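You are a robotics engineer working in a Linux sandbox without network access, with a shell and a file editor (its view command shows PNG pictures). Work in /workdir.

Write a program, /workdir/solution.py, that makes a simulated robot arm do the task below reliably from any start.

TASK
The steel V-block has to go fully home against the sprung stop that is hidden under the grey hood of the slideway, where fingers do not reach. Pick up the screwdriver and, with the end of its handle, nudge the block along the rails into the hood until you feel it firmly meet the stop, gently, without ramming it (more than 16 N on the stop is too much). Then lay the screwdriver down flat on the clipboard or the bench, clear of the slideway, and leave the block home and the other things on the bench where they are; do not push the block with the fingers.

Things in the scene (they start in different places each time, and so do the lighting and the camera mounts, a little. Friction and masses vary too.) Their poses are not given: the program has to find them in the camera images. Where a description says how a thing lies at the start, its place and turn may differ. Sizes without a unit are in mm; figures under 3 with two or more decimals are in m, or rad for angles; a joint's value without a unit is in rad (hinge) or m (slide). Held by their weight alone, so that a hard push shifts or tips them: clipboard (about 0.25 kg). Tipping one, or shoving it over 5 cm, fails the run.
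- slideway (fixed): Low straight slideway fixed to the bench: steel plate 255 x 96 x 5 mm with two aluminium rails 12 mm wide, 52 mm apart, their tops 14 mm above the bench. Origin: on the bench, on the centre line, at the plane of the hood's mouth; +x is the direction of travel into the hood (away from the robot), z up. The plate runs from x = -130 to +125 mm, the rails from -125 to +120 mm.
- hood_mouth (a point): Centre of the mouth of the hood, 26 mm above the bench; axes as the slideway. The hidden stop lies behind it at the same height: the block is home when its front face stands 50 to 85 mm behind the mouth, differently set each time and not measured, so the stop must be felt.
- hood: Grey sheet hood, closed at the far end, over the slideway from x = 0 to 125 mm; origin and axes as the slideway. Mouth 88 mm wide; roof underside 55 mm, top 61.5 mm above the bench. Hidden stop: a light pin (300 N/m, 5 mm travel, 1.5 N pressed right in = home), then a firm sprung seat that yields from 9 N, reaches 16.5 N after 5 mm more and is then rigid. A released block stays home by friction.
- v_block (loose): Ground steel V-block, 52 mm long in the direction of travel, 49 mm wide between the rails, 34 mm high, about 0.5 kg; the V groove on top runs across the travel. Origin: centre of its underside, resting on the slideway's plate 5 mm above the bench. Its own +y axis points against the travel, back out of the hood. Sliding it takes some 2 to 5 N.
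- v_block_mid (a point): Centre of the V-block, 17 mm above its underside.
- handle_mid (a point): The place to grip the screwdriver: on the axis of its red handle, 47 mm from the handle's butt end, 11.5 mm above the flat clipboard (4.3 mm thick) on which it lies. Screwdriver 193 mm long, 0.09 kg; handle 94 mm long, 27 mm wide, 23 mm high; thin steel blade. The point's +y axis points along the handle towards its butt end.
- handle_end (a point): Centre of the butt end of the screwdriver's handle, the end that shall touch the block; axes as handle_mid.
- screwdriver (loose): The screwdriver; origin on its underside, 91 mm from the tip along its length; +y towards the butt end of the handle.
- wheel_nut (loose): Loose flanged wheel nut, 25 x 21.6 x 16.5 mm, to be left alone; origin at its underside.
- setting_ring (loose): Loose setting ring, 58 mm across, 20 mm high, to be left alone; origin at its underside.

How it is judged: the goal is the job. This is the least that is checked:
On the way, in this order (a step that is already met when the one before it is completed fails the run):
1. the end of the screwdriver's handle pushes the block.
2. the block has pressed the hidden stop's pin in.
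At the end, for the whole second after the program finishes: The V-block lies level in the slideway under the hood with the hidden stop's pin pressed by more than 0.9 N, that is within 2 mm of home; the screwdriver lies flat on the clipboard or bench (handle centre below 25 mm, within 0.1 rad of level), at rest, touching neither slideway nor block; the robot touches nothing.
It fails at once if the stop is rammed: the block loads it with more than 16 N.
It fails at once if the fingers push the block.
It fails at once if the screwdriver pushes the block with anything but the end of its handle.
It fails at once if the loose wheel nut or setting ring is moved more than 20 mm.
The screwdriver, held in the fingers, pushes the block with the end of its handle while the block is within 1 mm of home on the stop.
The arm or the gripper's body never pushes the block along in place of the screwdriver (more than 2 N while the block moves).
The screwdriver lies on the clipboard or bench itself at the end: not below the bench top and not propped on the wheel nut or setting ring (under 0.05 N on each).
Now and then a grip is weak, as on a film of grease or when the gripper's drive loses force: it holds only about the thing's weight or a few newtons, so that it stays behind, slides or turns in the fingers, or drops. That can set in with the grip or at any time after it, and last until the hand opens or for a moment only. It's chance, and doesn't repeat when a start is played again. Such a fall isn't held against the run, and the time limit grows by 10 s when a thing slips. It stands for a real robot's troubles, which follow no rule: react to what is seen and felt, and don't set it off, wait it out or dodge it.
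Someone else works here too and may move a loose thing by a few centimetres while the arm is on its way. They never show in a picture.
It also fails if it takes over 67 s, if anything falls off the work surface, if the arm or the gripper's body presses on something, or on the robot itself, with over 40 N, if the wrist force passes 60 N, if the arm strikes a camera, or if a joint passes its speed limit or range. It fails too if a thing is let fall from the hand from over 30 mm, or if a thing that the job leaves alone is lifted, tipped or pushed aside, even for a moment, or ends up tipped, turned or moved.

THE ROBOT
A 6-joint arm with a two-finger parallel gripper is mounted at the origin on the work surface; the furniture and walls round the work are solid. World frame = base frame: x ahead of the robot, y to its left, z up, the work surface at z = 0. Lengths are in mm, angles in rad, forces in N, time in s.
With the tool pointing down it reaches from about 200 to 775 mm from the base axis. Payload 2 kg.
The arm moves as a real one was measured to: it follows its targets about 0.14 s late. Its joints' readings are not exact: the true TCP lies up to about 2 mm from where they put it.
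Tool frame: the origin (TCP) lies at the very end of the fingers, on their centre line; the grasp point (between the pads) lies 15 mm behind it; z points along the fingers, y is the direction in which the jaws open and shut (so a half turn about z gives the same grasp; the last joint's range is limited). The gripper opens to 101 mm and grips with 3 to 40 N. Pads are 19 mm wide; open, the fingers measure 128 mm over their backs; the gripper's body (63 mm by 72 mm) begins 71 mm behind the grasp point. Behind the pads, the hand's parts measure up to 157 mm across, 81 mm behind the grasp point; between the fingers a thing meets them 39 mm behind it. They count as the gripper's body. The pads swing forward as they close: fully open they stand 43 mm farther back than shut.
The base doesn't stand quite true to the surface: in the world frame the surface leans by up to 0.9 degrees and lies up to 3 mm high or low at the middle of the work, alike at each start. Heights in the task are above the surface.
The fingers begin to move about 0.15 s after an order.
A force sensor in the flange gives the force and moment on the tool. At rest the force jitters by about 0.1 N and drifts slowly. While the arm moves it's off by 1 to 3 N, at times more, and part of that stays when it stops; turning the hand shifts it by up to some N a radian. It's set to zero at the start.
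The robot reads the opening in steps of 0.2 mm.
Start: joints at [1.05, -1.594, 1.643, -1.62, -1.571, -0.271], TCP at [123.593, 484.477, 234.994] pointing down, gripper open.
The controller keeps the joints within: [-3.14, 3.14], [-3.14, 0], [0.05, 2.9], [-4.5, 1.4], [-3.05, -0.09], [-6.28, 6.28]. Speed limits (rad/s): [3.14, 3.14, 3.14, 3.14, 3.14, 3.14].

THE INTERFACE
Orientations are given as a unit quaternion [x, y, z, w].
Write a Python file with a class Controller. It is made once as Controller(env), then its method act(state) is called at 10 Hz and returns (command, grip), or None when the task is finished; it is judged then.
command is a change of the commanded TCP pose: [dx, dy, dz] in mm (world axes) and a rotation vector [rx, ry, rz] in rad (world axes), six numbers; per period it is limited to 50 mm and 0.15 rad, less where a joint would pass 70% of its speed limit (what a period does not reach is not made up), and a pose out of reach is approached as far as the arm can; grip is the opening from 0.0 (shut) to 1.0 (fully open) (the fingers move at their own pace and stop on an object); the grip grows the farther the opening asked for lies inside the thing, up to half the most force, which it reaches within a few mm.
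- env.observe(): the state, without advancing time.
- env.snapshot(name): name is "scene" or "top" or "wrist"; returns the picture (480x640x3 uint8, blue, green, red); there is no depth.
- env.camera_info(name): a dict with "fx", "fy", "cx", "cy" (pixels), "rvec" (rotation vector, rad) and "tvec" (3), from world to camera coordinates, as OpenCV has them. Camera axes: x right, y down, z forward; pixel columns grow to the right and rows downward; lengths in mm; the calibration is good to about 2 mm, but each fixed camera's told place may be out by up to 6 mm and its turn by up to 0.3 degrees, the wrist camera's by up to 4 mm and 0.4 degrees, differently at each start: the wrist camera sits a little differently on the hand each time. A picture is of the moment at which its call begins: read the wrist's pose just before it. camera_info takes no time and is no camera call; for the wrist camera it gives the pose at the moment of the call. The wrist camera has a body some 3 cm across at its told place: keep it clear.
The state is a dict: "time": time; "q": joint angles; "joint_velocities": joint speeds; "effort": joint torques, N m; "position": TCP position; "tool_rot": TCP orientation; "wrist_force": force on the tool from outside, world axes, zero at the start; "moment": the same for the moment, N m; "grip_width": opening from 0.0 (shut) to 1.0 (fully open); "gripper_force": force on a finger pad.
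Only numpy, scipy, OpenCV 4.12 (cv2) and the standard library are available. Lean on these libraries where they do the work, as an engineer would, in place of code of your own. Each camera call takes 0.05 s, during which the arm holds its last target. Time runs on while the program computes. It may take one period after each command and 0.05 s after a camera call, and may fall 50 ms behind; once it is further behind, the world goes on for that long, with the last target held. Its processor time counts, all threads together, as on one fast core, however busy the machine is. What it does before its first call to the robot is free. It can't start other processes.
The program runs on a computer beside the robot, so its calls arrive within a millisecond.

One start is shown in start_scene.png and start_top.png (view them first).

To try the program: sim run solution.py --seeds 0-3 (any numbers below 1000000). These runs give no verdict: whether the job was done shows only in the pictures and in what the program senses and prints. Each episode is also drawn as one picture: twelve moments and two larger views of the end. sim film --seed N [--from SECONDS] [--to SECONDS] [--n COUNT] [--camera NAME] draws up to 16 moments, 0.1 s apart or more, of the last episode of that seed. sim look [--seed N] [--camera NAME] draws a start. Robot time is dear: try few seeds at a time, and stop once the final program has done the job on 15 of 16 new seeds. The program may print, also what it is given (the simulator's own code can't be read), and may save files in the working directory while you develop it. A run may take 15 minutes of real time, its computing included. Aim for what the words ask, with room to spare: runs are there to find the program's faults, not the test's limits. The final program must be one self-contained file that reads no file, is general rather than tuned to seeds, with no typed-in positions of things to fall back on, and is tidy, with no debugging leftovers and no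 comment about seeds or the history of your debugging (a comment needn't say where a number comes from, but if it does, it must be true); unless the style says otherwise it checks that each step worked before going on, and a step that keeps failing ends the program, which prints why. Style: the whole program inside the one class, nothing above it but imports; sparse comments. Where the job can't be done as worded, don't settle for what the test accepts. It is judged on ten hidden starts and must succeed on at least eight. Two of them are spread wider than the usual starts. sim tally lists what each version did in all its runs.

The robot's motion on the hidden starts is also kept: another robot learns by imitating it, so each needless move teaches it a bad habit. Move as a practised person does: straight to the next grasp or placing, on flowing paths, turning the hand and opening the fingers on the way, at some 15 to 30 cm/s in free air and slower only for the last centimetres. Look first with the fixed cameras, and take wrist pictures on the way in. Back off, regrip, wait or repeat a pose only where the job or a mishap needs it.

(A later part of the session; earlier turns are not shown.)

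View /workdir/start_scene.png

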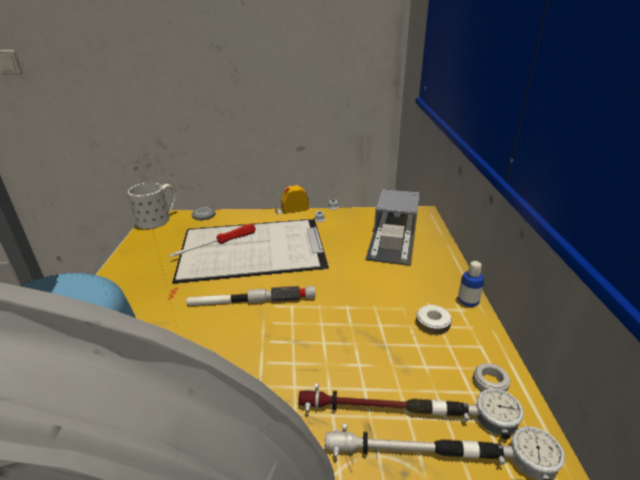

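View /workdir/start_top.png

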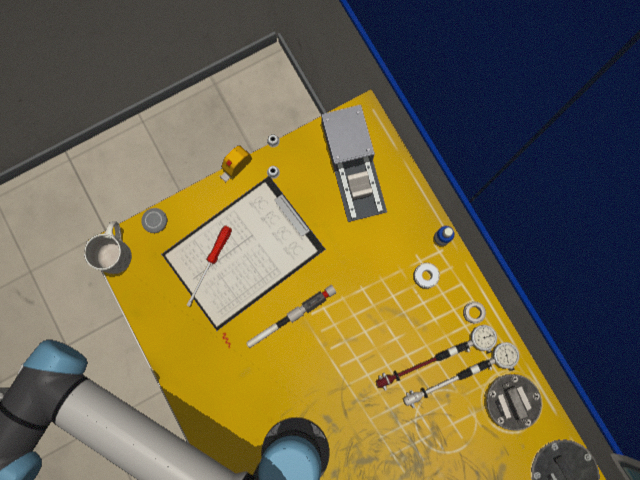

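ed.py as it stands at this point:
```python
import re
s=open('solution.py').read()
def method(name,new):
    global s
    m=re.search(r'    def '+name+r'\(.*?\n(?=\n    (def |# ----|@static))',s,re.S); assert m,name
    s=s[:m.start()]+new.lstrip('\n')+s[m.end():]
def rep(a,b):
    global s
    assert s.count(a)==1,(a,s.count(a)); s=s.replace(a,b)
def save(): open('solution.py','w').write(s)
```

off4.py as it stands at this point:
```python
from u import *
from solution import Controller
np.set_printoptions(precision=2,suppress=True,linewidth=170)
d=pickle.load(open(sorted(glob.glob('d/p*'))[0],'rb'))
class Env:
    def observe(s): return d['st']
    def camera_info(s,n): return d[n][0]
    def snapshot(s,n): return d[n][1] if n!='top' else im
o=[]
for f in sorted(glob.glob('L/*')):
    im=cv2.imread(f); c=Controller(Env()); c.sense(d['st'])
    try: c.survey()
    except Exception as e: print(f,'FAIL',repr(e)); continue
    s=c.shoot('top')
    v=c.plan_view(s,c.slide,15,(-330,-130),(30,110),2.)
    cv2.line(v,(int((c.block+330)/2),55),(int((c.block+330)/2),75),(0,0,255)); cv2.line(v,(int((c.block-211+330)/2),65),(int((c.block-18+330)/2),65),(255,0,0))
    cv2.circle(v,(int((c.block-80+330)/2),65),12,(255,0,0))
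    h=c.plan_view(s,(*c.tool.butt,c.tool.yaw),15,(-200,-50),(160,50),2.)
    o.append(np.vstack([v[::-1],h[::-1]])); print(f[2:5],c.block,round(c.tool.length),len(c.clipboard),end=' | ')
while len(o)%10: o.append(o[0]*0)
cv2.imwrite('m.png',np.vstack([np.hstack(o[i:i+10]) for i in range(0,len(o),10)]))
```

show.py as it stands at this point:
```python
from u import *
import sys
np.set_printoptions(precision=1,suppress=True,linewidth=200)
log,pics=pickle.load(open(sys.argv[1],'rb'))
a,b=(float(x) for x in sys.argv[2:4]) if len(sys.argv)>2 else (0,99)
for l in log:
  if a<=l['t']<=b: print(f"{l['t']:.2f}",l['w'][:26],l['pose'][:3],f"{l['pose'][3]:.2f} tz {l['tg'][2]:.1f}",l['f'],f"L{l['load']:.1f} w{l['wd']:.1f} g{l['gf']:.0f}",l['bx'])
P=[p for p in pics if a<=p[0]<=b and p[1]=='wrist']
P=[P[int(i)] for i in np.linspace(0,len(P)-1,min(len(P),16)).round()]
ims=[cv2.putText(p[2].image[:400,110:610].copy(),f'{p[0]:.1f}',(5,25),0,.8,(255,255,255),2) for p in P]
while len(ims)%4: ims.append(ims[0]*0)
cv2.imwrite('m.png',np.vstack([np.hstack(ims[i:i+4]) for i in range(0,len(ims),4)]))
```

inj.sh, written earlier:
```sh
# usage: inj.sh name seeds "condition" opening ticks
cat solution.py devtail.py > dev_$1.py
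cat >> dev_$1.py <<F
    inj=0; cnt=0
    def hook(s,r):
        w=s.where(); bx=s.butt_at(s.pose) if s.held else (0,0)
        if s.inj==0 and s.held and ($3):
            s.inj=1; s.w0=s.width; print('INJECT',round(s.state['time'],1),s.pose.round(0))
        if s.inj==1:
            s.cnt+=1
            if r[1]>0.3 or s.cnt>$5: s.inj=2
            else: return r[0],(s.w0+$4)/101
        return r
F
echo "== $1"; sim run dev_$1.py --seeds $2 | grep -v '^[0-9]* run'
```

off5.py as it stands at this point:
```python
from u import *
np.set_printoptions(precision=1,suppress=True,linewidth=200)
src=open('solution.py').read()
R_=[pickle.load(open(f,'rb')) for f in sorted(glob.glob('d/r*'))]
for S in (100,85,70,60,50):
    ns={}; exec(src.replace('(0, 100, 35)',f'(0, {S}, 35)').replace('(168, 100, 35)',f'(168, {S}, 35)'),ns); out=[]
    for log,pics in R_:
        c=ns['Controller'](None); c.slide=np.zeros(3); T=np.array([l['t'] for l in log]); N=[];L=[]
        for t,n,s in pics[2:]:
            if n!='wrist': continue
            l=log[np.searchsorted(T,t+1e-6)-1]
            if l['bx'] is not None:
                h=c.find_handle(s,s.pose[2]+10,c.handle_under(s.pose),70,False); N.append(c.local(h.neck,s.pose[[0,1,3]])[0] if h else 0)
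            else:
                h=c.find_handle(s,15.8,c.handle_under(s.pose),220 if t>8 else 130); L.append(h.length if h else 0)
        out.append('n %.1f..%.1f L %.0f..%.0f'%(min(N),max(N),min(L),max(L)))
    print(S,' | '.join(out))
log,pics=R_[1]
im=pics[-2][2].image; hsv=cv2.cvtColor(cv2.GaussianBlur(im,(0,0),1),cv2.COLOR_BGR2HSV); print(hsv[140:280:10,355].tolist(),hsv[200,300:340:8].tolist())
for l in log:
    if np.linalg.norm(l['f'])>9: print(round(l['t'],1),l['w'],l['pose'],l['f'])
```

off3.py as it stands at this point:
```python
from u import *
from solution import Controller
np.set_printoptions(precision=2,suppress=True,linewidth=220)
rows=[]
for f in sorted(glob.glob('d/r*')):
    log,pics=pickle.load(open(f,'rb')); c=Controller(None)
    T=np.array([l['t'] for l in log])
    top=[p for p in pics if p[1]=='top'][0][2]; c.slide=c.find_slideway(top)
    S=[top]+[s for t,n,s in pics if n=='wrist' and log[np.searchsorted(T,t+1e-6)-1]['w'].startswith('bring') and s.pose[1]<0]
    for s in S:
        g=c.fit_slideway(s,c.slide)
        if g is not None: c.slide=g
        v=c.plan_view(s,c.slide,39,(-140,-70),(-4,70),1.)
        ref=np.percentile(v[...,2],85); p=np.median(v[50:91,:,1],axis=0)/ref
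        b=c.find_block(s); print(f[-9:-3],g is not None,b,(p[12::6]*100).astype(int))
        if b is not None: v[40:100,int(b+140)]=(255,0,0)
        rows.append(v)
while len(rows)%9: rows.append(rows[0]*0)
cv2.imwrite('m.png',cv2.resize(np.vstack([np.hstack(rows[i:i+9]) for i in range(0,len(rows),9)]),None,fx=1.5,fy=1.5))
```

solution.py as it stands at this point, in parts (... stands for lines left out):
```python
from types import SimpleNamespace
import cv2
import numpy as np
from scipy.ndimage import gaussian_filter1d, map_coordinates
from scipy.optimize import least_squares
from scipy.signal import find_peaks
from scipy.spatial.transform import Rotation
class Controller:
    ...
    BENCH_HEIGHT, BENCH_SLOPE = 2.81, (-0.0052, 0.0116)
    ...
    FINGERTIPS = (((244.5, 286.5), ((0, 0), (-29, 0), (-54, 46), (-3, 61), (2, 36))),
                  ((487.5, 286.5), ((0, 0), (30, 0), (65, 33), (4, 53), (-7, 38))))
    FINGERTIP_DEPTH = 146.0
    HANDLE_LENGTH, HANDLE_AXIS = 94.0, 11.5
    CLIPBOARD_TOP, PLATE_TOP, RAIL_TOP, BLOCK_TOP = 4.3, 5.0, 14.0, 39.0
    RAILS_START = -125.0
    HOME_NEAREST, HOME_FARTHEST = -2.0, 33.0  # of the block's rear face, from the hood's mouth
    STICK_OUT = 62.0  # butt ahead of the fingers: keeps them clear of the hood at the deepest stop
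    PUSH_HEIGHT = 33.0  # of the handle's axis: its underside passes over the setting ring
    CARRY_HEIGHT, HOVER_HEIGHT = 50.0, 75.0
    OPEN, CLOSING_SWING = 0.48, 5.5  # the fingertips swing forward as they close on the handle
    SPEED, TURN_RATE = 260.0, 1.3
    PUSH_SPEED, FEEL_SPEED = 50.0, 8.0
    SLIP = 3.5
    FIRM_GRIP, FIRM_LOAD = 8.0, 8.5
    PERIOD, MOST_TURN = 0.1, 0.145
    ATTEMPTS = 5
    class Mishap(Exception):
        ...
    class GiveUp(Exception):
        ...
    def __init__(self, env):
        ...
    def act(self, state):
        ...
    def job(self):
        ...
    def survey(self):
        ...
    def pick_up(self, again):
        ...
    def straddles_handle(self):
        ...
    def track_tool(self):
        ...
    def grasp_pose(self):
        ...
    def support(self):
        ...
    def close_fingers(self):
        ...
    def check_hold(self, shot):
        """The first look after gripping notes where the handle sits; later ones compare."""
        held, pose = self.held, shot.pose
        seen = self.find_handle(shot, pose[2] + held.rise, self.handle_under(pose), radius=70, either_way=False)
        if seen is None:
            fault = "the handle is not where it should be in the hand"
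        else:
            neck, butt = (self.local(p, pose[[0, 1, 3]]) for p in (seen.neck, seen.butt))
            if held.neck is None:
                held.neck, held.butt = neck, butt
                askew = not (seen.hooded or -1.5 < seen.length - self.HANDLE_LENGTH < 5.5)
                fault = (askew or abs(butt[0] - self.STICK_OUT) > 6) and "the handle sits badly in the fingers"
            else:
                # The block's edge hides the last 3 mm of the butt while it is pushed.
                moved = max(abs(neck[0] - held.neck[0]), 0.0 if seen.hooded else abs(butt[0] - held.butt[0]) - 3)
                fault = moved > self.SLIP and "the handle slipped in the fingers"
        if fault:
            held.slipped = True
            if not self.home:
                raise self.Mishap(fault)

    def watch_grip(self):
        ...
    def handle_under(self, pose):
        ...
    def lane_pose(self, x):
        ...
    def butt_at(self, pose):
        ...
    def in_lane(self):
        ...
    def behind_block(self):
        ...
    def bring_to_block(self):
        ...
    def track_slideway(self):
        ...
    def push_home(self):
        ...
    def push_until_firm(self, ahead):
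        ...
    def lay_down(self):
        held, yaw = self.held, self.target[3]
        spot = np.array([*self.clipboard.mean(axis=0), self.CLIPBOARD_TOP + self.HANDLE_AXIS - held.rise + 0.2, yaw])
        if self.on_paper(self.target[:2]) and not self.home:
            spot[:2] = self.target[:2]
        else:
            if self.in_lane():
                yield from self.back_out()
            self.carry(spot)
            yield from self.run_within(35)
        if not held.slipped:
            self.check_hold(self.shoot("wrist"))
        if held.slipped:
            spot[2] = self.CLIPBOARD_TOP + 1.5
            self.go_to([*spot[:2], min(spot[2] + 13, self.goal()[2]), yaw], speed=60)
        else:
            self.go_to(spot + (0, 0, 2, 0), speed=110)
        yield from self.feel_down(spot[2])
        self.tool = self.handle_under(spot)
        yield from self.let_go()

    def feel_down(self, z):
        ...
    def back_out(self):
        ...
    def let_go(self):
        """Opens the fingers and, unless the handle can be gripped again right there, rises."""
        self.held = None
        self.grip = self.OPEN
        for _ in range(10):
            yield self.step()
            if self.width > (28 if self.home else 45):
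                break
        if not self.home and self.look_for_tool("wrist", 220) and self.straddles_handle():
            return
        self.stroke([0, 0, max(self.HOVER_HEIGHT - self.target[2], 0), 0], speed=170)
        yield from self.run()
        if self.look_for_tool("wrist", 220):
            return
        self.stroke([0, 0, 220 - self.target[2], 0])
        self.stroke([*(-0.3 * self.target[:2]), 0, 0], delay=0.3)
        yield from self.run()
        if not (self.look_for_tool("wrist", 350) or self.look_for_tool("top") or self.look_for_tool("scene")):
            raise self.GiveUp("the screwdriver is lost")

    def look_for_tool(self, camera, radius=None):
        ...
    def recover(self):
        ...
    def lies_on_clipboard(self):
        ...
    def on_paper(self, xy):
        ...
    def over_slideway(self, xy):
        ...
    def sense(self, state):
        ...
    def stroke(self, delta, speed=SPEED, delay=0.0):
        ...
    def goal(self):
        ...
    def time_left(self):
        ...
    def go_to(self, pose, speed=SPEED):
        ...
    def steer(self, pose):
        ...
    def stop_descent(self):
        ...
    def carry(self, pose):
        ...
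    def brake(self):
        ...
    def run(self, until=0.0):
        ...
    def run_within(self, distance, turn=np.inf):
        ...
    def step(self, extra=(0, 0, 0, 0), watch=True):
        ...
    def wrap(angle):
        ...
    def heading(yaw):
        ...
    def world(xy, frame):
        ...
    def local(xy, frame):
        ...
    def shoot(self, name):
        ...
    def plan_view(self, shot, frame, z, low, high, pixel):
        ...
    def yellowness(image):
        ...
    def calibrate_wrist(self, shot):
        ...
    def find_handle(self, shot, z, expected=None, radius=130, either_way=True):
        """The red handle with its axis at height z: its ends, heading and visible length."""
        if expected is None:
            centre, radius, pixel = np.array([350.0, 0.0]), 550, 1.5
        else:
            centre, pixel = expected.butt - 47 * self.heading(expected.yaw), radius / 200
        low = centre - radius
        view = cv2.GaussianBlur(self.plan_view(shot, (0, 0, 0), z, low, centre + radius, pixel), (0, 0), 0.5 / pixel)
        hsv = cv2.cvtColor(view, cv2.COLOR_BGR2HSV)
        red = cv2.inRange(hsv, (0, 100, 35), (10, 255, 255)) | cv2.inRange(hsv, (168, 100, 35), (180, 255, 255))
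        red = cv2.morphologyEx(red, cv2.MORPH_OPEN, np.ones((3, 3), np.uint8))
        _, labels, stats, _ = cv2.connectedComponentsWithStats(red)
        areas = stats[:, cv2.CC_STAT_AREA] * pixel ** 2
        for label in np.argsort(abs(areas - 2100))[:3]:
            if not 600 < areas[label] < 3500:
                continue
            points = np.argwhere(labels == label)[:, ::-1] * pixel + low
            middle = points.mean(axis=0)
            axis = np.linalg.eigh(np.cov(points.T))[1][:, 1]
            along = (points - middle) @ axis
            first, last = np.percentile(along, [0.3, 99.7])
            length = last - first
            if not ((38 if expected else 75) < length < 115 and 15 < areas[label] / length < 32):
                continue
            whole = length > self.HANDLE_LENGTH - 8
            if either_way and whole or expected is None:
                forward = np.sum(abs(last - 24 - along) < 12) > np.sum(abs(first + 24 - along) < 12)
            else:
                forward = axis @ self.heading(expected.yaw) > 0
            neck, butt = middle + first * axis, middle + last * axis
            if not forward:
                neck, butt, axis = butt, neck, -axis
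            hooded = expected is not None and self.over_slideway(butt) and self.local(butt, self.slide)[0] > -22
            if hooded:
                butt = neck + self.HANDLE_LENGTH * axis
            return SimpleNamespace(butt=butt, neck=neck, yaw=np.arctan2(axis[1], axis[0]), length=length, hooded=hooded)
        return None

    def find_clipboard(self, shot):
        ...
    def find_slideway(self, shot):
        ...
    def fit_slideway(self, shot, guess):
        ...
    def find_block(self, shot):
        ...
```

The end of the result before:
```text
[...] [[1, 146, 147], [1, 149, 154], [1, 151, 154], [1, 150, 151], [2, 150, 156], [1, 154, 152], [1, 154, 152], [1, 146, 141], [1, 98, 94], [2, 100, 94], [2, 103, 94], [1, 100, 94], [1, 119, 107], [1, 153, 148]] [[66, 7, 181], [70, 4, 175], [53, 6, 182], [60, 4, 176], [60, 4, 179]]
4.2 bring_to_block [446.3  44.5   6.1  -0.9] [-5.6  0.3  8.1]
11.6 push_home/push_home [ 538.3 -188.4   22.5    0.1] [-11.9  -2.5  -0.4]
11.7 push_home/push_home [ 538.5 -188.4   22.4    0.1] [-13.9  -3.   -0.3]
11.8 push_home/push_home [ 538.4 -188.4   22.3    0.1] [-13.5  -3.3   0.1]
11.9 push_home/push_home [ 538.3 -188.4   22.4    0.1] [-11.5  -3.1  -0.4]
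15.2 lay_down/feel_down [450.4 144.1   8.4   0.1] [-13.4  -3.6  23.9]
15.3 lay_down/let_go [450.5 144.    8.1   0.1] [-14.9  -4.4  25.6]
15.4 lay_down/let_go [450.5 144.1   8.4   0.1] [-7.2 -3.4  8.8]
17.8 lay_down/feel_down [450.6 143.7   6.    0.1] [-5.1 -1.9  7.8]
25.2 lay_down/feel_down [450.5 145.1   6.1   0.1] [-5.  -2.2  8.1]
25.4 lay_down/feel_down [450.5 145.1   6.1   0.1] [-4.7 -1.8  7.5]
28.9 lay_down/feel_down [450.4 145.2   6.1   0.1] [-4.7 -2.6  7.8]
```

```bash
cd /workdir; python3 - <<'E'
import ed
ed.rep('''        red = cv2.inRange(hsv, (0, 100, 35), (10, 255, 255)) | cv2.inRange(hsv, (168, 100, 35), (180, 255, 255))
''','''        red = cv2.inRange(hsv, (0, 70, 0), (10, 255, 255)) | cv2.inRange(hsv, (168, 70, 0), (180, 255, 255))
        red[cv2.subtract(view[..., 2], view[..., 1]) < 18] = 0
''')
ed.rep("spot + (0, 0, 2, 0)","spot + (0, 0, 3.5, 0)")
ed.rep("-1.5 < seen.length - self.HANDLE_LENGTH < 5.5","-1.5 < seen.length - self.HANDLE_LENGTH < 6")
ed.save()
E
sed -i 's/for S in (100,85,70,60,50)/for S in (70,)/' off5.py; python3 off5.py | head -1; python3 off4.py | tr '|' '\n' | awk '{print $3}' | sort | uniq -c; cat solution.py; awk 'length>120' solution.py
```

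```text
70 n -34.5..-33.7 L 95..96 | n -33.4..-32.6 L 93..95 | n -34.8..-34.4 L 94..95 | n -35.4..-34.6 L 95..96 | n -34.4..-33.9 L 95..96 | n -35.0..-34.0 L 93..95
      1 
      2 90
      4 91
     27 92
     19 93
      8 94
from types import SimpleNamespace

import cv2
import numpy as np
from scipy.ndimage import gaussian_filter1d, map_coordinates
from scipy.optimize import least_squares
from scipy.signal import find_peaks
from scipy.spatial.transform import Rotation


class Controller:
    """Pushes the V-block home with the butt of the screwdriver's handle.

    Works in a frame level with the bench, in mm. The hand points down, so its pose is
    (x, y, z, yaw). The butt is held on the wrist camera's side, along the hand's +x.
    """

    # The base's lean to the bench, measured by touch: bench height at the world origin, slopes.
    BENCH_HEIGHT, BENCH_SLOPE = 2.81, (-0.0052, 0.0116)
    # Tips of the fully open fingers in the wrist picture: inner corner, outline about that corner.
    FINGERTIPS = (((244.5, 286.5), ((0, 0), (-29, 0), (-54, 46), (-3, 61), (2, 36))),
                  ((487.5, 286.5), ((0, 0), (30, 0), (65, 33), (4, 53), (-7, 38))))
    FINGERTIP_DEPTH = 146.0

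    HANDLE_LENGTH, HANDLE_AXIS = 94.0, 11.5
    CLIPBOARD_TOP, PLATE_TOP, RAIL_TOP, BLOCK_TOP = 4.3, 5.0, 14.0, 39.0
    RAILS_START = -125.0
    HOME_NEAREST, HOME_FARTHEST = -2.0, 33.0  # of the block's rear face, from the hood's mouth

    STICK_OUT = 62.0  # butt ahead of the fingers: keeps them clear of the hood at the deepest stop
    PUSH_HEIGHT = 33.0  # of the handle's axis: its underside passes over the setting ring
    CARRY_HEIGHT, HOVER_HEIGHT = 50.0, 75.0
    OPEN, CLOSING_SWING = 0.48, 5.5  # the fingertips swing forward as they close on the handle
    SPEED, TURN_RATE = 260.0, 1.3
    PUSH_SPEED, FEEL_SPEED = 50.0, 8.0
    SLIP = 3.5
    FIRM_GRIP, FIRM_LOAD = 8.0, 8.5
    PERIOD, MOST_TURN = 0.1, 0.145
    ATTEMPTS = 5

    class Mishap(Exception):
        """A step went wrong; the screwdriver has to be gripped afresh."""

    class GiveUp(Exception):
        """The job cannot go on."""

    def __init__(self, env):
        self.env = env
        sx, sy = self.BENCH_SLOPE
        self.level = Rotation.from_rotvec([sy, -sx, 0.0])
        self.origin = np.array([0.0, 0.0, self.BENCH_HEIGHT])
        self.mount_error = np.zeros(3)
        self.strokes = []
        self.grip = 1.0
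        self.held = None
        self.slide_measured = False
        self.home = False
        self.steps = self.job()

    def act(self, state):
        self.sense(state)
        try:
            return next(self.steps, None)
        except self.GiveUp as reason:
            print(f"Giving up: {reason}")
            return None

    # ---- the job

    def job(self):
        self.turned = self.level.inv() * Rotation.from_quat(self.state["tool_rot"])
        self.target = self.pose.copy()
        self.survey()
        for attempt in range(self.ATTEMPTS):
            try:
                yield from self.pick_up(again=attempt > 0)
                if not self.home:
                    yield from self.bring_to_block()
                    yield from self.push_home()
                yield from self.lay_down()
            except self.Mishap as mishap:
                print(f"{self.state['time']:.1f} s: {mishap}")
                yield from self.recover()
            if self.home and self.lies_on_clipboard():
                return
        raise self.GiveUp("the screwdriver could not be " + ("laid down" if self.home else "used"))

    def survey(self):
        self.calibrate_wrist(self.shoot("wrist"))
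        top = self.shoot("top")
        self.tool = self.find_handle(top, self.CLIPBOARD_TOP + self.HANDLE_AXIS)
        if self.tool is None:
            raise self.GiveUp("no screwdriver in sight")
        self.clipboard = self.find_clipboard(top)
        self.slide = self.find_slideway(top)
        # A block that is not seen is felt for from the start of the rails.
        self.block = self.find_block(top) or self.RAILS_START

    def pick_up(self, again):
        self.grip = self.OPEN
        # A fallen screwdriver may lie close to things that the fingers would come down on.
        doubt = 18.0 if again and not self.on_paper(self.tool.neck) else 0.0
        if not self.straddles_handle():
            hover = self.grasp_pose()
            hover[2] = self.HOVER_HEIGHT
            self.go_to(hover)
            yield from self.run_within(50, turn=0.3)
            self.track_tool()
        for _ in range(3):
            yield from self.run_within(*((5, 0.05) if doubt else (30, 0.2)))
            lowest = self.grasp_pose()
            lowest[2] = min(lowest[2] + doubt, max(self.goal()[2], lowest[2]))
            self.go_to(lowest, speed=110)
            while self.strokes and self.target[2] > 48:
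                yield self.step()
            if self.track_tool() < 9:
                break
            self.stop_descent()
            yield from self.run_within(5, turn=0.05)
        else:
            raise self.Mishap("cannot line up with the handle")
        if doubt and (yield from self.feel_down(self.grasp_pose()[2])):
            self.stroke([0, 0, self.CLOSING_SWING, 0])
        yield from self.run(until=0.1)
        yield from self.close_fingers()

    def straddles_handle(self):
        grasp = self.grasp_pose()
        along, across = self.local(grasp[:2], self.target[[0, 1, 3]])
        return abs(along) < 40 and abs(across) < 6 and abs(grasp[3] - self.target[3]) < 0.12

    def track_tool(self):
        """Steers the hand after the handle; returns how far off its course was."""
        seen = self.find_handle(self.shoot("wrist"), self.support() + self.HANDLE_AXIS, self.tool)
        if seen is None:
            return np.inf
        self.tool = seen
        return self.steer(self.grasp_pose())

    def grasp_pose(self):
        xy = self.tool.butt - self.STICK_OUT * self.heading(self.tool.yaw)
        support = self.support()
        # At the handle's width the fingertips stand about 2 mm behind the TCP.
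        z = self.RAIL_TOP - 1.3 if support == self.PLATE_TOP else support + 1.5
        return np.array([*xy, z, self.slide[2] + self.wrap(self.tool.yaw - self.slide[2])])

    def support(self):
        """Height of what the handle lies on."""
        xy = self.tool.butt - self.STICK_OUT * self.heading(self.tool.yaw)
        if self.over_slideway(xy):
            return self.PLATE_TOP
        return self.CLIPBOARD_TOP if np.linalg.norm(self.clipboard - xy, axis=1).min() < 130 else 0.0

    def close_fingers(self):
        self.grip = 0.0
        rest = self.force[2]
        for _ in range(10):
            width = self.width
            yield self.step((0, 0, 1.0 if self.force[2] - rest > 12 else 0.0, 0))
            stopped = self.width < 32 and abs(self.width - width) < 0.5
            if stopped or self.width < 32 and self.state["gripper_force"] > self.FIRM_GRIP:
                break
        if not 14 < self.width < 32:
            raise self.Mishap("the fingers missed the handle")
        if self.state["gripper_force"] < self.FIRM_GRIP:
            raise self.Mishap("the grip is weak")
        rise = self.support() + self.HANDLE_AXIS - self.target[2]
        self.held = SimpleNamespace(rise=rise, neck=None, butt=None, slipped=False, weak=0)
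        self.check_hold(self.shoot("wrist"))

    def check_hold(self, shot):
        """The first look after gripping notes where the handle sits; later ones compare."""
        held, pose = self.held, shot.pose
        seen = self.find_handle(shot, pose[2] + held.rise, self.handle_under(pose), radius=70, either_way=False)
        if seen is None:
            fault = "the handle is not where it should be in the hand"
        else:
            neck, butt = (self.local(p, pose[[0, 1, 3]]) for p in (seen.neck, seen.butt))
            if held.neck is None:
                held.neck, held.butt = neck, butt
                askew = not (seen.hooded or -1.5 < seen.length - self.HANDLE_LENGTH < 6)
                fault = (askew or abs(butt[0] - self.STICK_OUT) > 6) and "the handle sits badly in the fingers"
            else:
                # The block's edge hides the last 3 mm of the butt while it is pushed.
                moved = max(abs(neck[0] - held.neck[0]), 0.0 if seen.hooded else abs(butt[0] - held.butt[0]) - 3)
                fault = moved > self.SLIP and "the handle slipped in the fingers"
        if fault:
            held.slipped = True
            if not self.home:
                raise self.Mishap(fault)

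    def watch_grip(self):
        held = self.held
        if self.width < 12:
            self.tool, self.held = self.handle_under(self.pose), None
            raise self.Mishap("the screwdriver left the hand")
        held.weak = held.weak + 1 if self.state["gripper_force"] < self.FIRM_GRIP else 0
        if held.weak >= 3 and not held.slipped:
            held.slipped = True
            if not self.home:
                raise self.Mishap("the grip has gone weak")

    def handle_under(self, pose):
        return SimpleNamespace(yaw=pose[3], butt=pose[:2] + self.STICK_OUT * self.heading(pose[3]))

    def lane_pose(self, x):
        """Hand pose that puts the butt on the slideway's centre line, x from the mouth."""
        xy = self.world(np.array([x, 0.0]) - self.held.butt, self.slide)
        return np.array([*xy, self.PUSH_HEIGHT - self.held.rise, self.slide[2]])

    def butt_at(self, pose):
        """The held butt in the slideway's frame."""
        butt = (self.STICK_OUT, 0.0) if self.held.butt is None else self.held.butt
        return self.local(self.world(butt, pose[[0, 1, 3]]), self.slide)

    def in_lane(self):
        x, y = self.butt_at(self.target)
        return -130 < x < 50 and abs(y) < 26 and abs(self.target[3] - self.slide[2]) < 0.35

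    def behind_block(self):
        # The plate's rear end must be in view until the wrist camera has measured the slideway.
        return self.lane_pose(min(self.block, 0 if self.slide_measured else -60) - 18)

    def bring_to_block(self):
        if self.in_lane() and self.slide_measured:
            self.go_to(self.lane_pose(self.butt_at(self.target)[0] - 4), speed=40)
            yield from self.run()
            return
        self.carry(self.behind_block())
        for _ in range(5):
            yield self.step()
        self.check_hold(self.shoot("wrist"))
        yield from self.run_within(120, turn=0.5)
        self.track_slideway()
        yield from self.run_within(35, turn=0.12)
        while self.strokes and self.butt_at(self.target)[0] > min(self.block, 0) - 8:
            yield self.step()
        self.go_to(self.behind_block(), speed=110)
        yield self.step()
        if self.track_slideway() > 12 or not self.slide_measured:
            self.stop_descent()
            yield from self.run()
            self.track_slideway()
            if not self.slide_measured:
                raise self.Mishap("the slideway is not where it was seen")
            self.go_to(self.behind_block(), speed=110)
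        yield from self.run(until=0.3)

    def track_slideway(self):
        """Steers the butt to behind the block; returns how far off its course was."""
        shot = self.shoot("wrist")
        self.check_hold(shot)
        slide = self.fit_slideway(shot, self.slide)
        if slide is not None:
            self.slide, self.slide_measured = slide, True
        block = self.find_block(shot) if self.slide_measured else None
        if block is not None:
            self.block = block
        return self.steer(self.behind_block())

    def push_home(self):
        ahead = np.array([*self.heading(self.slide[2]), 0.0, 0.0])
        for _ in range(3):
            yield from self.push_until_firm(ahead)
            yield self.step()
            pressed = self.force @ -ahead[:3]
            # Ease off slowly, so that the sprung seat does not kick the block back.
            for back in (0.5, 1.0, 1.5, 2.0, 3.0):
                yield self.step(-back * ahead)
            if pressed - self.force @ -ahead[:3] > self.FIRM_LOAD + 1:
                self.home = True
                return
        raise self.Mishap("the stop does not feel firm")

    def push_until_firm(self, ahead):
        """Briskly to where the stop may begin, then slowly until the load steps up."""
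        loads, speed, looked = [], 0.0, self.butt_at(self.target)[0]
        while True:
            x = self.butt_at(self.target)[0]
            if x - looked > (9 if speed > 2 * self.FEEL_SPEED else 2.5):
                self.check_hold(self.shoot("wrist"))
                self.block = max(self.block, self.butt_at(self.pose)[0])
                looked = x
            loads.append(self.force @ -ahead[:3])
            load, rise = loads[-1] - np.median(loads[:4]), loads[-1] - np.median(loads[-12:])
            if load > self.FIRM_LOAD and (rise > 5.5 or load > 13) and x > self.HOME_NEAREST - 5:
                return
            if min(loads[-2:]) - np.median(loads[:4]) > 13:
                raise self.Mishap("the block jams")
            if x > self.HOME_FARTHEST + 9:
                raise self.Mishap("felt no stop")
            room = max(self.HOME_NEAREST - 6 - x, 0.0)
            speed = min(speed + 20, self.PUSH_SPEED, self.FEEL_SPEED + 4.0 * room)
            yield self.step(ahead * speed * self.PERIOD)

    def lay_down(self):
        held, yaw = self.held, self.target[3]
        spot = np.array([*self.clipboard.mean(axis=0), self.CLIPBOARD_TOP + self.HANDLE_AXIS - held.rise + 0.2, yaw])
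        if self.on_paper(self.target[:2]) and not self.home:
            spot[:2] = self.target[:2]
        else:
            if self.in_lane():
                yield from self.back_out()
            self.carry(spot)
            yield from self.run_within(35)
        if not held.slipped:
            self.check_hold(self.shoot("wrist"))
        if held.slipped:
            spot[2] = self.CLIPBOARD_TOP + 1.5
            self.go_to([*spot[:2], min(spot[2] + 13, self.goal()[2]), yaw], speed=60)
        else:
            self.go_to(spot + (0, 0, 3.5, 0), speed=110)
        yield from self.feel_down(spot[2])
        self.tool = self.handle_under(spot)
        yield from self.let_go()

    def feel_down(self, z):
        """Ends the descent under way, then creeps on to height z; True if something is met first."""
        loads = [self.force[2]]
        while self.strokes or self.target[2] > z + 0.01:
            creep = np.clip(self.goal()[2] - z, 0, 0.65) if len(self.strokes) < 2 else 0.0
            yield self.step((0, 0, -creep, 0))
            loads.append(self.force[2])
            if loads[-1] - np.median(loads) > 6:
                self.stop_descent()
                yield self.step((0, 0, self.pose[2] - self.target[2], 0))
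                return True
        return False

    def back_out(self):
        """Draws the butt straight back until it is clear of the hood and the block."""
        clear = min(self.block, 0) - 4
< truncated lines 340-370 >
...one:
            self.tool = seen
        return seen is not None

    def recover(self):
        """Lays the screwdriver down if it is still in the hand; either way, finds it again."""
        while True:
            yield from self.brake()
            try:
                if self.held is not None:
                    self.held.slipped = True
                    yield from self.lay_down()
                else:
                    yield from self.let_go()
                return
            except self.Mishap as mishap:
                print(f"{self.state['time']:.1f} s: {mishap}")

    def lies_on_clipboard(self):
        tool = self.tool
        return abs(tool.length - self.HANDLE_LENGTH) < 6 and self.on_paper(tool.neck) and self.on_paper(tool.butt)

    def on_paper(self, xy):
        return np.linalg.norm(self.clipboard - xy, axis=1).min() < 45

    def over_slideway(self, xy):
        x, y = self.local(xy, self.slide)
        return -130 < x < 125 and abs(y) < 50

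    # ---- motion: smooth strokes that overlap and add up

    def sense(self, state):
        self.state = state
        inverse = self.level.inv()
        x_axis = (inverse * Rotation.from_quat(state["tool_rot"])).apply([1, 0, 0])
        self.pose = np.array([*inverse.apply(state["position"] - self.origin), np.arctan2(x_axis[1], x_axis[0])])
        self.force = inverse.apply(state["wrist_force"])
        self.width = 101.0 * state["grip_width"]

    def stroke(self, delta, speed=SPEED, delay=0.0):
        delta = np.asarray(delta, float)
        cruise = max(np.linalg.norm(delta[:3]) / speed, abs(delta[3]) / self.TURN_RATE)
        ramp = min(0.25 + 0.3 * cruise, 0.5)
        count = int(np.ceil(max(cruise + ramp, 2 * ramp if cruise > 0.02 else ramp) / self.PERIOD))
        t = (np.arange(count) + 0.5) * self.PERIOD
        shape = np.sin(np.pi / 2 * np.minimum(np.minimum(t, t[::-1]) / ramp, 1.0)) ** 2
        for i, share in enumerate(shape / shape.sum(), round(delay / self.PERIOD)):
            self.strokes += [np.zeros(4) for _ in range(i + 1 - len(self.strokes))]
            self.strokes[i] += share * delta

    def goal(self):
        return self.target + sum(self.strokes)

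    def time_left(self):
        return len(self.strokes) * self.PERIOD

    def go_to(self, pose, speed=SPEED):
        self.stroke(pose - self.goal(), speed)

    def steer(self, pose):
        """Bends the course towards the pose, leaving the height alone; returns by how much."""
        shift = (pose - self.goal()) * (1, 1, 0, 1)
        self.stroke(shift, speed=150)
        return np.linalg.norm(shift[:2]) + 30 * abs(shift[3])

    def stop_descent(self):
        for delta in self.strokes:
            delta[2] = 0.0

    def carry(self, pose):
        """Lifts and travels to above the pose; higher past the hood or if the blade swings far."""
        start = self.goal()
        x, y = np.transpose([self.butt_at(on_way) for on_way in np.linspace(start, pose, 20)])
        past_hood = np.any((x > -10) & (abs(y) < 70))
        height = self.CARRY_HEIGHT + max(12 * abs(pose[3] - start[3]), 25 * past_hood)
        self.stroke([0, 0, height - start[2], 0], speed=140)
        self.stroke((pose - start) * (1, 1, 0, 1), delay=0.3 if start[2] < self.RAIL_TOP or past_hood else 0.1)

    def brake(self):
        pace = self.strokes[0] if self.strokes else np.zeros(4)
        self.strokes = [0.6 * pace, 0.25 * pace] if np.linalg.norm(pace[:2]) > 8 else []
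        while self.strokes:
            yield self.step(watch=False)

    def run(self, until=0.0):
        while self.time_left() > until + 1e-6:
            yield self.step()

    def run_within(self, distance, turn=np.inf):
        while self.strokes:
            left = self.goal() - self.target
            if np.linalg.norm(left[:2]) < distance and abs(left[3]) < turn:
                return
            yield self.step()

    def step(self, extra=(0, 0, 0, 0), watch=True):
        if watch and self.held is not None:
            self.watch_grip()
        delta = (self.strokes.pop(0) if self.strokes else np.zeros(4)) + extra
        surplus = delta[3] - np.clip(delta[3], -self.MOST_TURN, self.MOST_TURN)
        if surplus:
            delta[3] -= surplus
            self.stroke([0, 0, 0, surplus])
        self.target = self.target + delta
        turned = Rotation.from_euler("xz", [np.pi, self.target[3]])
        turn = (turned * self.turned.inv()).as_rotvec()
        self.turned = turned
        return np.concatenate([self.level.apply(delta[:3]), self.level.apply(turn)]), self.grip

    # ---- geometry; a frame is (x, y, yaw) on the bench

    @staticmethod
    def wrap(angle):
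        return (angle + np.pi) % (2 * np.pi) - np.pi

    @staticmethod
    def heading(yaw):
        return np.array([np.cos(yaw), np.sin(yaw)])

    @staticmethod
    def world(xy, frame):
        c, s = np.cos(frame[2]), np.sin(frame[2])
        return np.asarray(xy) @ [[c, s], [-s, c]] + frame[:2]

    @staticmethod
    def local(xy, frame):
        c, s = np.cos(frame[2]), np.sin(frame[2])
        return (np.asarray(xy) - frame[:2]) @ [[c, -s], [s, c]]

    # ---- vision

    def shoot(self, name):
        self.sense(self.env.observe())
        pose, info = self.pose, self.env.camera_info(name)
        image = self.env.snapshot(name)
        self.sense(self.env.observe())
        view = Rotation.from_rotvec(info["rvec"])
        shift = view.apply(self.origin) + info["tvec"] + (self.mount_error if name == "wrist" else 0.0)
        view = (view * self.level).as_matrix()
        lens = np.array([[info["fx"], 0, info["cx"]], [0, info["fy"], info["cy"]], [0, 0, 1]])
        return SimpleNamespace(image=image, lens=lens, matrix=lens @ np.c_[view, shift], eye=-view.T @ shift, pose=pose)

    def plan_view(self, shot, frame, z, low, high, pixel):
        """The picture on the plane at height z; columns along the frame's x from low to high."""
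        (x, y), (c, s) = self.world(low, np.asarray(frame)), pixel * self.heading(frame[2])
        plane = np.array([[c, -s, x], [s, c, y], [0, 0, z], [0, 0, 1]])
        size = tuple(int(n) for n in np.subtract(high, low) / pixel + 1)
        return cv2.warpPerspective(shot.image, shot.matrix @ plane, size, flags=cv2.INTER_LINEAR | cv2.WARP_INVERSE_MAP)

    @staticmethod
    def yellowness(image):
        """About 1 on the bench, lit or shaded, and 0 on grey or red things."""
        blue, green, red = cv2.split(image.astype(np.float32))
        return np.clip(((np.minimum(green, red) - blue) / (red + 12) - 0.18) / 0.25, 0, 1)

    def calibrate_wrist(self, shot):
        """Finds the camera's offset on the hand from where the open fingertips show."""
        shade = np.log(cv2.cvtColor(shot.image, cv2.COLOR_BGR2GRAY).astype(np.float32) + 10)
        found = []
        for corner, outline in self.FINGERTIPS:
            tip = cv2.fillPoly(np.zeros((80, 140), np.float32), [np.array(outline) + (70, 10)], 1.0)
            edge = (cv2.GaussianBlur(tip, (0, 0), 2.5) - cv2.GaussianBlur(tip, (0, 0), 0.8))[:40]
            u, v = np.round(corner).astype(int) - 20
            score = cv2.matchTemplate(shade[v - 10:v + 70, u - 70:u + 110], edge, cv2.TM_CCORR)
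            found.append(np.add((u, v), cv2.minMaxLoc(score)[3]))
        nominal, found = (
            np.c_[p, [1, 1]] @ np.linalg.inv(shot.lens).T for p in ([c for c, _ in self.FINGERTIPS], found))
        nominal *= self.FINGERTIP_DEPTH
        found *= np.linalg.norm(nominal[1] - nominal[0]) / np.linalg.norm(found[1] - found[0])
        error = (found - nominal).mean(axis=0)
        if np.linalg.norm(error) < 7:
            self.mount_error = error

    def find_handle(self, shot, z, expected=None, radius=130, either_way=True):
        """The red handle with its axis at height z: its ends, heading and visible length."""
        if expected is None:
            centre, radius, pixel = np.array([350.0, 0.0]), 550, 1.5
        else:
            centre, pixel = expected.butt - 47 * self.heading(expected.yaw), radius / 200
        low = centre - radius
        view = cv2.GaussianBlur(self.plan_view(shot, (0, 0, 0), z, low, centre + radius, pixel), (0, 0), 0.5 / pixel)
        hsv = cv2.cvtColor(view, cv2.COLOR_BGR2HSV)
        red = cv2.inRange(hsv, (0, 70, 0), (10, 255, 255)) | cv2.inRange(hsv, (168, 70, 0), (180, 255, 255))
        red[cv2.subtract(view[..., 2], view[..., 1]) < 18] = 0
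        red = cv2.morphologyEx(red, cv2.MORPH_OPEN, np.ones((3, 3), np.uint8))
        _, labels, stats, _ = cv2.connectedComponentsWithStats(red)
        areas = stats[:, cv2.CC_STAT_AREA] * pixel ** 2
        for label in np.argsort(abs(areas - 2100))[:3]:
            if not 600 < areas[label] < 3500:
                continue
            points = np.argwhere(labels == label)[:, ::-1] * pixel + low
            middle = points.mean(axis=0)
            axis = np.linalg.eigh(np.cov(points.T))[1][:, 1]
            along = (points - middle) @ axis
            first, last = np.percentile(along, [0.3, 99.7])
            length = last - first
            if not ((38 if expected else 75) < length < 115 and 15 < areas[label] / length < 32):
                continue
            whole = length > self.HANDLE_LENGTH - 8
            if either_way and whole or expected is None:
                forward = np.sum(abs(last - 24 - along) < 12) > np.sum(abs(first + 24 - along) < 12)
            else:
                forward = axis @ self.heading(expected.yaw) > 0
            neck, butt = middle + first * axis, middle + last * axis
            if not forward:
                neck, butt, axis = butt, neck, -axis
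            hooded = expected is not None and self.over_slideway(butt) and self.local(butt, self.slide)[0] > -22
            if hooded:
                butt = neck + self.HANDLE_LENGTH * axis
            return SimpleNamespace(butt=butt, neck=neck, yaw=np.arctan2(axis[1], axis[0]), length=length, hooded=hooded)
        return None

    def find_clipboard(self, shot):
        """Points of the clipboard that lie at least 80 mm inside its edge."""
        low, pixel = np.array([50.0, -500.0]), 4.0
        bench = self.yellowness(self.plan_view(shot, (0, 0, 0), 0, low, (900, 600), pixel)) > 0.5
        bench = cv2.morphologyEx(bench.astype(np.uint8), cv2.MORPH_OPEN, np.ones((3, 3), np.uint8))
        hull = cv2.fillConvexPoly(np.zeros_like(bench), cv2.convexHull(cv2.findNonZero(bench)), 1)
        inner = cv2.distanceTransform(hull - bench, cv2.DIST_L2, 5) * pixel > 80
        count, labels, _, centres = cv2.connectedComponentsWithStats(inner.astype(np.uint8))
        if count < 2:
            raise self.GiveUp("no clipboard in sight")
        label = 1 + np.argmin(np.linalg.norm(centres[1:] * pixel + low - self.tool.neck, axis=1))
        return np.argwhere(labels == label)[:, ::-1] * pixel + low

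    def find_slideway(self, shot):
        """Matches a plan of the plate and its rails against the picture, then fits the edges."""
        low, pixel = np.array([200.0, -500.0]), 4.0
        view = self.plan_view(shot, (0, 0, 0), 10, low, (950, 400), pixel)
        yellow = self.yellowness(view)
        bright = (1 - yellow) * cv2.cvtColor(view, cv2.COLOR_BGR2GRAY) / np.float32(160)
        grid = (np.indices((61, 61)).T - 30) * pixel
        best = (-np.inf, None)
        for yaw in np.radians(np.arange(-60, 61, 4)):
            x, y = np.moveaxis(self.local(grid, np.array([0, 0, yaw])), -1, 0)
            x, y = x - 50, abs(y)
            plate = (x > -130) & (x < 40) & (y < 48)
            around = (x > -145) & (x < 0) & (y < 62) & ~plate
            rails = (x > -125) & (x < 0) & (y > 26) & (y < 38)
            floor = plate & ~rails & (x < 0) & ((y > 38) | (x < -95))
            score = sum(cv2.matchTemplate(layer, (on / on.sum() - off / off.sum()).astype(np.float32), cv2.TM_CCORR)
                        for layer, on, off in ((yellow, around, plate), (bright, rails, floor)))
            _, value, _, place = cv2.minMaxLoc(score)
            if value > best[0]:
                best = value, np.array([*(low + np.add(place, 30) * pixel + 50 * self.heading(yaw)), yaw])
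        slide = self.fit_slideway(shot, best[1]) if best[0] > 0.8 else None
        if slide is None:
            raise self.GiveUp("no slideway in sight")
        return slide

    def fit_slideway(self, shot, guess):
        """Fits the slideway's frame to the two sides and the rear end of its plate."""
        xs, ys = np.linspace(-122, -22, 21), np.linspace(-42, 42, 21)
        edges = ((np.c_[xs, 0 * xs + 48], (0, 1)), (np.c_[xs, 0 * xs - 48], (0, -1)), (np.c_[0 * ys - 130, ys], (-1, 0)))
        yellow = self.yellowness(shot.image)
        offsets = np.arange(-18, 18.1, 0.5)
        points, normals, bounds = [], [], []
        for edge, normal in edges:
            faces_camera = (self.local(shot.eye[:2], guess) - edge[0]) @ normal > 0
            probes = self.world(edge[:, None] + offsets[:, None] * normal, guess)
            z = np.full(probes.shape[:2], 0.0 if faces_camera else self.PLATE_TOP)
            u, v, w = np.moveaxis(np.dstack([probes, z, np.ones_like(z)]) @ shot.matrix.T, -1, 0)
            profile = map_coordinates(yellow, [v / w, u / w], order=1, mode="nearest")
            rise = gaussian_filter1d(profile, 3, order=1)
            good = np.flatnonzero(rise.max(axis=1) > 0.06)
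            points += list(probes[good, rise[good].argmax(axis=1)])
            normals += [normal] * len(good)
            bounds += [edge[0] @ normal] * len(good)
        if len(points) < 20:
            return None
        points, normals = np.array(points), np.array(normals)
        fit = least_squares(lambda frame: (self.local(points, frame) * normals).sum(axis=1) - bounds,
                            guess, loss="cauchy", x_scale=(1, 1, 0.01), xtol=1e-5)
        agree = abs(fit.fun) < 2
        if agree[normals[:, 0] != 0].sum() < 6 or agree[normals[:, 1] != 0].sum() < 18:
            return None
        return fit.x

    def find_block(self, shot):
        """The block's rear face along the slideway: the first step from dark plate to bright steel."""
        start = self.RAILS_START - 12
        view = self.plan_view(shot, self.slide, self.BLOCK_TOP, (start, -70), (-2, 70), 1.0)
        light = np.percentile(view[..., 2], 85) + 1.0
        lane = view[50:91]
        green, red = lane[..., 1] / light, lane[..., 2] / light
        covered = (green < 0.16) | (green < 0.7 * red) | (self.yellowness(lane) > 0.5)
        shade = np.ma.median(np.ma.array(green, mask=covered), axis=0).filled(1.0)
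        clear = covered.mean(axis=0) < 0.65
        rise = gaussian_filter1d(np.log(shade), 2, order=1)
        for i in find_peaks(rise, height=0.055)[0]:
            if i >= 6 and clear[i - 6:i + 6].all() and np.median(shade[i:i + 16]) > 0.6:
                return float(start + i)
        return None
        edges = ((np.c_[xs, 0 * xs + 48], (0, 1)), (np.c_[xs, 0 * xs - 48], (0, -1)), (np.c_[0 * ys - 130, ys], (-1, 0)))
```

```bash
cd /workdir; cat > e5.py <<'E'
import ed
from ed import rep
i=ed.s.index('    def find_block')
ed.s=ed.s[:i]+'''    def find_block(self, shot, brightness):
        """The block's rear face along the slideway: the first step from dark plate to bright steel."""
        start = self.RAILS_START - 20
        view = self.plan_view(shot, self.slide, self.BLOCK_TOP, (start, -70), (-2, 70), 1.0)
        light = np.percentile(view[..., 2], 85) + 1.0
        lane = view[50:91]
        green, red = lane[..., 1] / light, lane[..., 2] / light
        bench = self.yellowness(lane) > 0.3
        covered = ((green < 0.16) | (green < 0.7 * red)) & ~bench
        green[bench] = 0.5
        shade = np.ma.median(np.ma.array(green, mask=covered), axis=0).filled(1.0)
        clear = covered.mean(axis=0) < 0.65
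        rise = gaussian_filter1d(np.log(shade), 2, order=1)
        for i in find_peaks(rise, height=0.055)[0]:
            if i >= 6 and clear[i - 6:i + 6].all() and np.median(shade[i:i + 16]) > brightness:
                return float(start + i)
        return None
'''
rep("self.find_block(top) or","self.find_block(top, brightness=0.5) or")
rep('''        block = self.find_block(shot) if self.slide_measured else None
        if block is not None:
            self.block = block
''','''        block = self.find_block(shot, brightness=0.6) if self.slide_measured else None
        if block is not None:
            self.block = min(self.block, block)
''')
rep("0.48, 5.5","0.44, 4.5"); rep("(28 if self.home else 45)","(28 if self.home else 41)")
rep('''        edges = ((np.c_[xs, 0 * xs + 48], (0, 1)), (np.c_[xs, 0 * xs - 48], (0, -1)), (np.c_[0 * ys - 130, ys], (-1, 0)))
''','''        edges = ((np.c_[xs, np.full(21, 48)], (0, 1)),
                 (np.c_[xs, np.full(21, -48)], (0, -1)),
                 (np.c_[np.full(21, -130), ys], (-1, 0)))
''')
rep('''    def time_left(self):
        return len(self.strokes) * self.PERIOD

''','')
rep("while self.time_left() > until + 1e-6:","while len(self.strokes) > round(until / self.PERIOD):")
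ed.save()
E
python3 e5.py; python3 off4.py | tr '|' '\n' | awk '{printf "%s ", $2}'; echo; sed -i 's/c.find_block(s)/c.find_block(s,0.5 if s is top else 0.6)/' off3.py; python3 off3.py | cut -c1-19 | tr '\n' ';'
cat solution.py devtail.py > dev_mv.py; cat >> dev_mv.py <<'E'
    n=0
    def track_tool(s):
        d=super().track_tool(); s.n+=1
        if s.n==1:
            s.tool.butt=s.tool.butt+np.array([-18.,28.]); s.tool.yaw+=.2; s.steer(s.grasp_pose())
        return d
    def bring_to_block(s):
        raise s.GiveUp('test over'); yield
E
rm d/r*; sim run dev_mv.py --seeds 20 | grep -v drawn; python3 show.py d/r* 2 9 | cut -c1-110;  bash inj.sh slide 21 "'push' in w and bx[0]>-50" 0.15 200
```

```text
-82.0 -89.0 -94.0 -72.0 -81.0 -66.0 -76.0 -64.0 -99.0 -75.0 -98.0 -72.0 -98.0 -88.0 -74.0 -62.0 -62.0 -102.0 -81.0 -69.0 -77.0 -87.0 -67.0 -93.0 -61.0 -93.0 -99.0 -62.0 -96.0 -67.0 -70.0 -97.0 -80.0 -69.0 -82.0 -93.0 -94.0 -90.0 -81.0 -62.0 -79.0 -95.0 -75.0 -86.0 -82.0 -63.0 -81.0 -89.0 -78.0 -97.0 -61.0 -90.0 -94.0 -96.0 -104.0 -69.0 -66.0 -65.0 -96.0 -72.0  
37.691 True -67.0 [;37.691 True -66.0 [;37.691 True -66.0 [;37.913 True -72.0 [;37.913 True None [9;37.913 True -70.0 [;38.337 True -66.0 [;38.337 True -66.0 [;38.337 True -66.0 [;40.863 True -98.0 [;40.863 True -97.0 [;40.863 True -97.0 [;09.704 True -77.0 [;09.704 True -76.0 [;09.704 True -77.0 [;20.213 True -69.0 [;20.213 True -68.0 [;20.213 True -68.0 [;seed 20: ran (6.11 s, 0.06 s of it while the program computed)
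  peaks (forces smoothed over 0.04 s; joint_speed as a share of its limit): {'wrist_N': 9.11, 'joint_speed': 0.43}
  printed:
    steer 2.1 49 [393. 238.  95.   3.]
    steer 3.0 54 [421. 246.  54.   3.]
    hold 4.8 [-34.8  -0.2] [62.1  0.6] w 24.6 gf 16.5
    Giving up: test over
    end home False 96.4640071883595 d/r1799220802.626.pk
1 run
2.06 pick_up/run_within [393.5 237.6  95. ] 2.60 tz 81.2 [-1.7 -3.2  0.5] L2.9 w44.5 g0 None
2.21 pick_up/run_within [405.3 226.4  89. ] 2.65 tz 76.9 [-3.9 -3.3  1.3] L4.9 w44.5 g0 None
2.31 pick_up/run_within [416.5 216.9  83.5] 2.71 tz 75.2 [-2.5 -5.1  0.4] L4.3 w44.5 g0 None
2.41 pick_up [424.5 212.8  78.9] 2.77 tz 74.7 [-3.1 -4.2  0.5] L4.5 w44.5 g0 None
2.51 pick_up [427.3 217.   76.2] 2.83 tz 71.9 [-3.3 -4.9  0.1] L4.9 w44.5 g0 None
2.61 pick_up [426.1 226.7  74.8] 2.89 tz 65.6 [-2.4 -6.   0.3] L4.6 w44.5 g0 None
2.71 pick_up [423.7 236.6  72.2] 2.93 tz 56.1 [-2.1 -3.9  1.1] L3.5 w44.5 g0 None
2.81 pick_up [421.7 242.9  66.9] 2.96 tz 45.6 [-2.9 -3.9  1.5] L4.2 w44.5 g0 None
2.91 pick_up/run_within [420.8 245.9  54.1] 2.97 tz 45.6 [-2.2 -4.2  0.9] L3.7 w44.5 g0 None
3.06 pick_up/run_within [420.4 246.   47.9] 2.98 tz 45.6 [-2.4 -5.1  1.5] L4.3 w44.5 g0 None
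3.16 pick_up/run_within [420.7 245.2  46.2] 2.97 tz 45.6 [-3.4 -4.6  0.8] L4.9 w44.5 g0 None
3.26 pick_up/run_within [422.  241.3  45.8] 2.94 tz 45.6 [-3.1 -4.3  1.3] L4.5 w44.5 g0 None
3.36 pick_up/run_within [424.6 233.2  45.7] 2.89 tz 45.6 [-3.5 -2.9  0.6] L4.3 w44.5 g0 None
3.46 pick_up/run_within [428.  222.7  45.7] 2.81 tz 45.6 [-2.9 -4.5 -0.1] L4.5 w44.5 g0 None
3.56 pick_up/run [432.2 209.3  45.6] 2.72 tz 45.2 [-2.7 -4.6  0.3] L4.3 w44.5 g0 None
3.71 pick_up/run [433.5 205.3  45.6] 2.69 tz 41.8 [-2.8 -3.8  0.5] L4.1 w44.5 g0 None
3.81 pick_up/run [434.1 204.   45. ] 2.69 tz 34.7 [-3.6 -3.8  1. ] L4.8 w44.5 g0 None
3.91 pick_up/run [434.6 204.1  42.2] 2.70 tz 25.7 [-3.3 -4.2  1.3] L4.7 w44.5 g0 None
4.01 pick_up/run [435.2 204.8  36.4] 2.72 tz 16.7 [-2.9 -3.4  1. ] L4.0 w44.5 g0 None
4.11 pick_up/run [435.9 205.7  28.5] 2.75 tz 9.6 [-2.9 -3.7  1. ] L4.2 w44.5 g0 None
4.21 pick_up/run [436.3 206.4  19.9] 2.77 tz 6.2 [-2.3 -4.6  0.4] L3.9 w44.5 g0 None
4.31 pick_up/close_fingers [436.4 206.6  12.6] 2.78 tz 5.8 [-3.2 -3.9  0.4] L4.5 w44.5 g0 None
4.41 pick_up/close_fingers [436.5 206.7   8.2] 2.78 tz 5.8 [-2.9 -3.8  1. ] L4.2 w44.5 g0 None
4.51 pick_up/close_fingers [436.4 206.7   6.4] 2.78 tz 5.8 [-3.2 -4.   0.8] L4.5 w39.4 g0 None
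4.61 pick_up/close_fingers [436.5 206.8   5.9] 2.78 tz 5.8 [-2.1 -3.1  1.1] L3.2 w26.7 g1 None
4.71 end [436.6 206.8   6.1] 2.78 tz 5.8 [-6.9 -5.   8.7] L8.3 w24.6 g16 [-91.8 428.4]
== slide
seed 21: ran (16.65 s)
  peaks (forces smoothed over 0.04 s; joint_speed as a share of its limit): {'wrist_N': 13.74, 'joint_speed': 0.21}
  printed:
    hold 3.5 [-34.6  -0.3] [62.3  0.1] w 24.6 gf 16.3
    INJECT 7.2 [ 453. -109.   23.    0.]
    stop at 10.7 [7.5 0.1] slide [560.39, -100.6, 0.08]
      free -0.2 slide 4.0 peak 13.7 -> on stop 9.6
    end home True 94.66868373147474 d/r1799220825.797.pk
seed 21 drawn, picture: /workdir/pics/film_34_21.png
```

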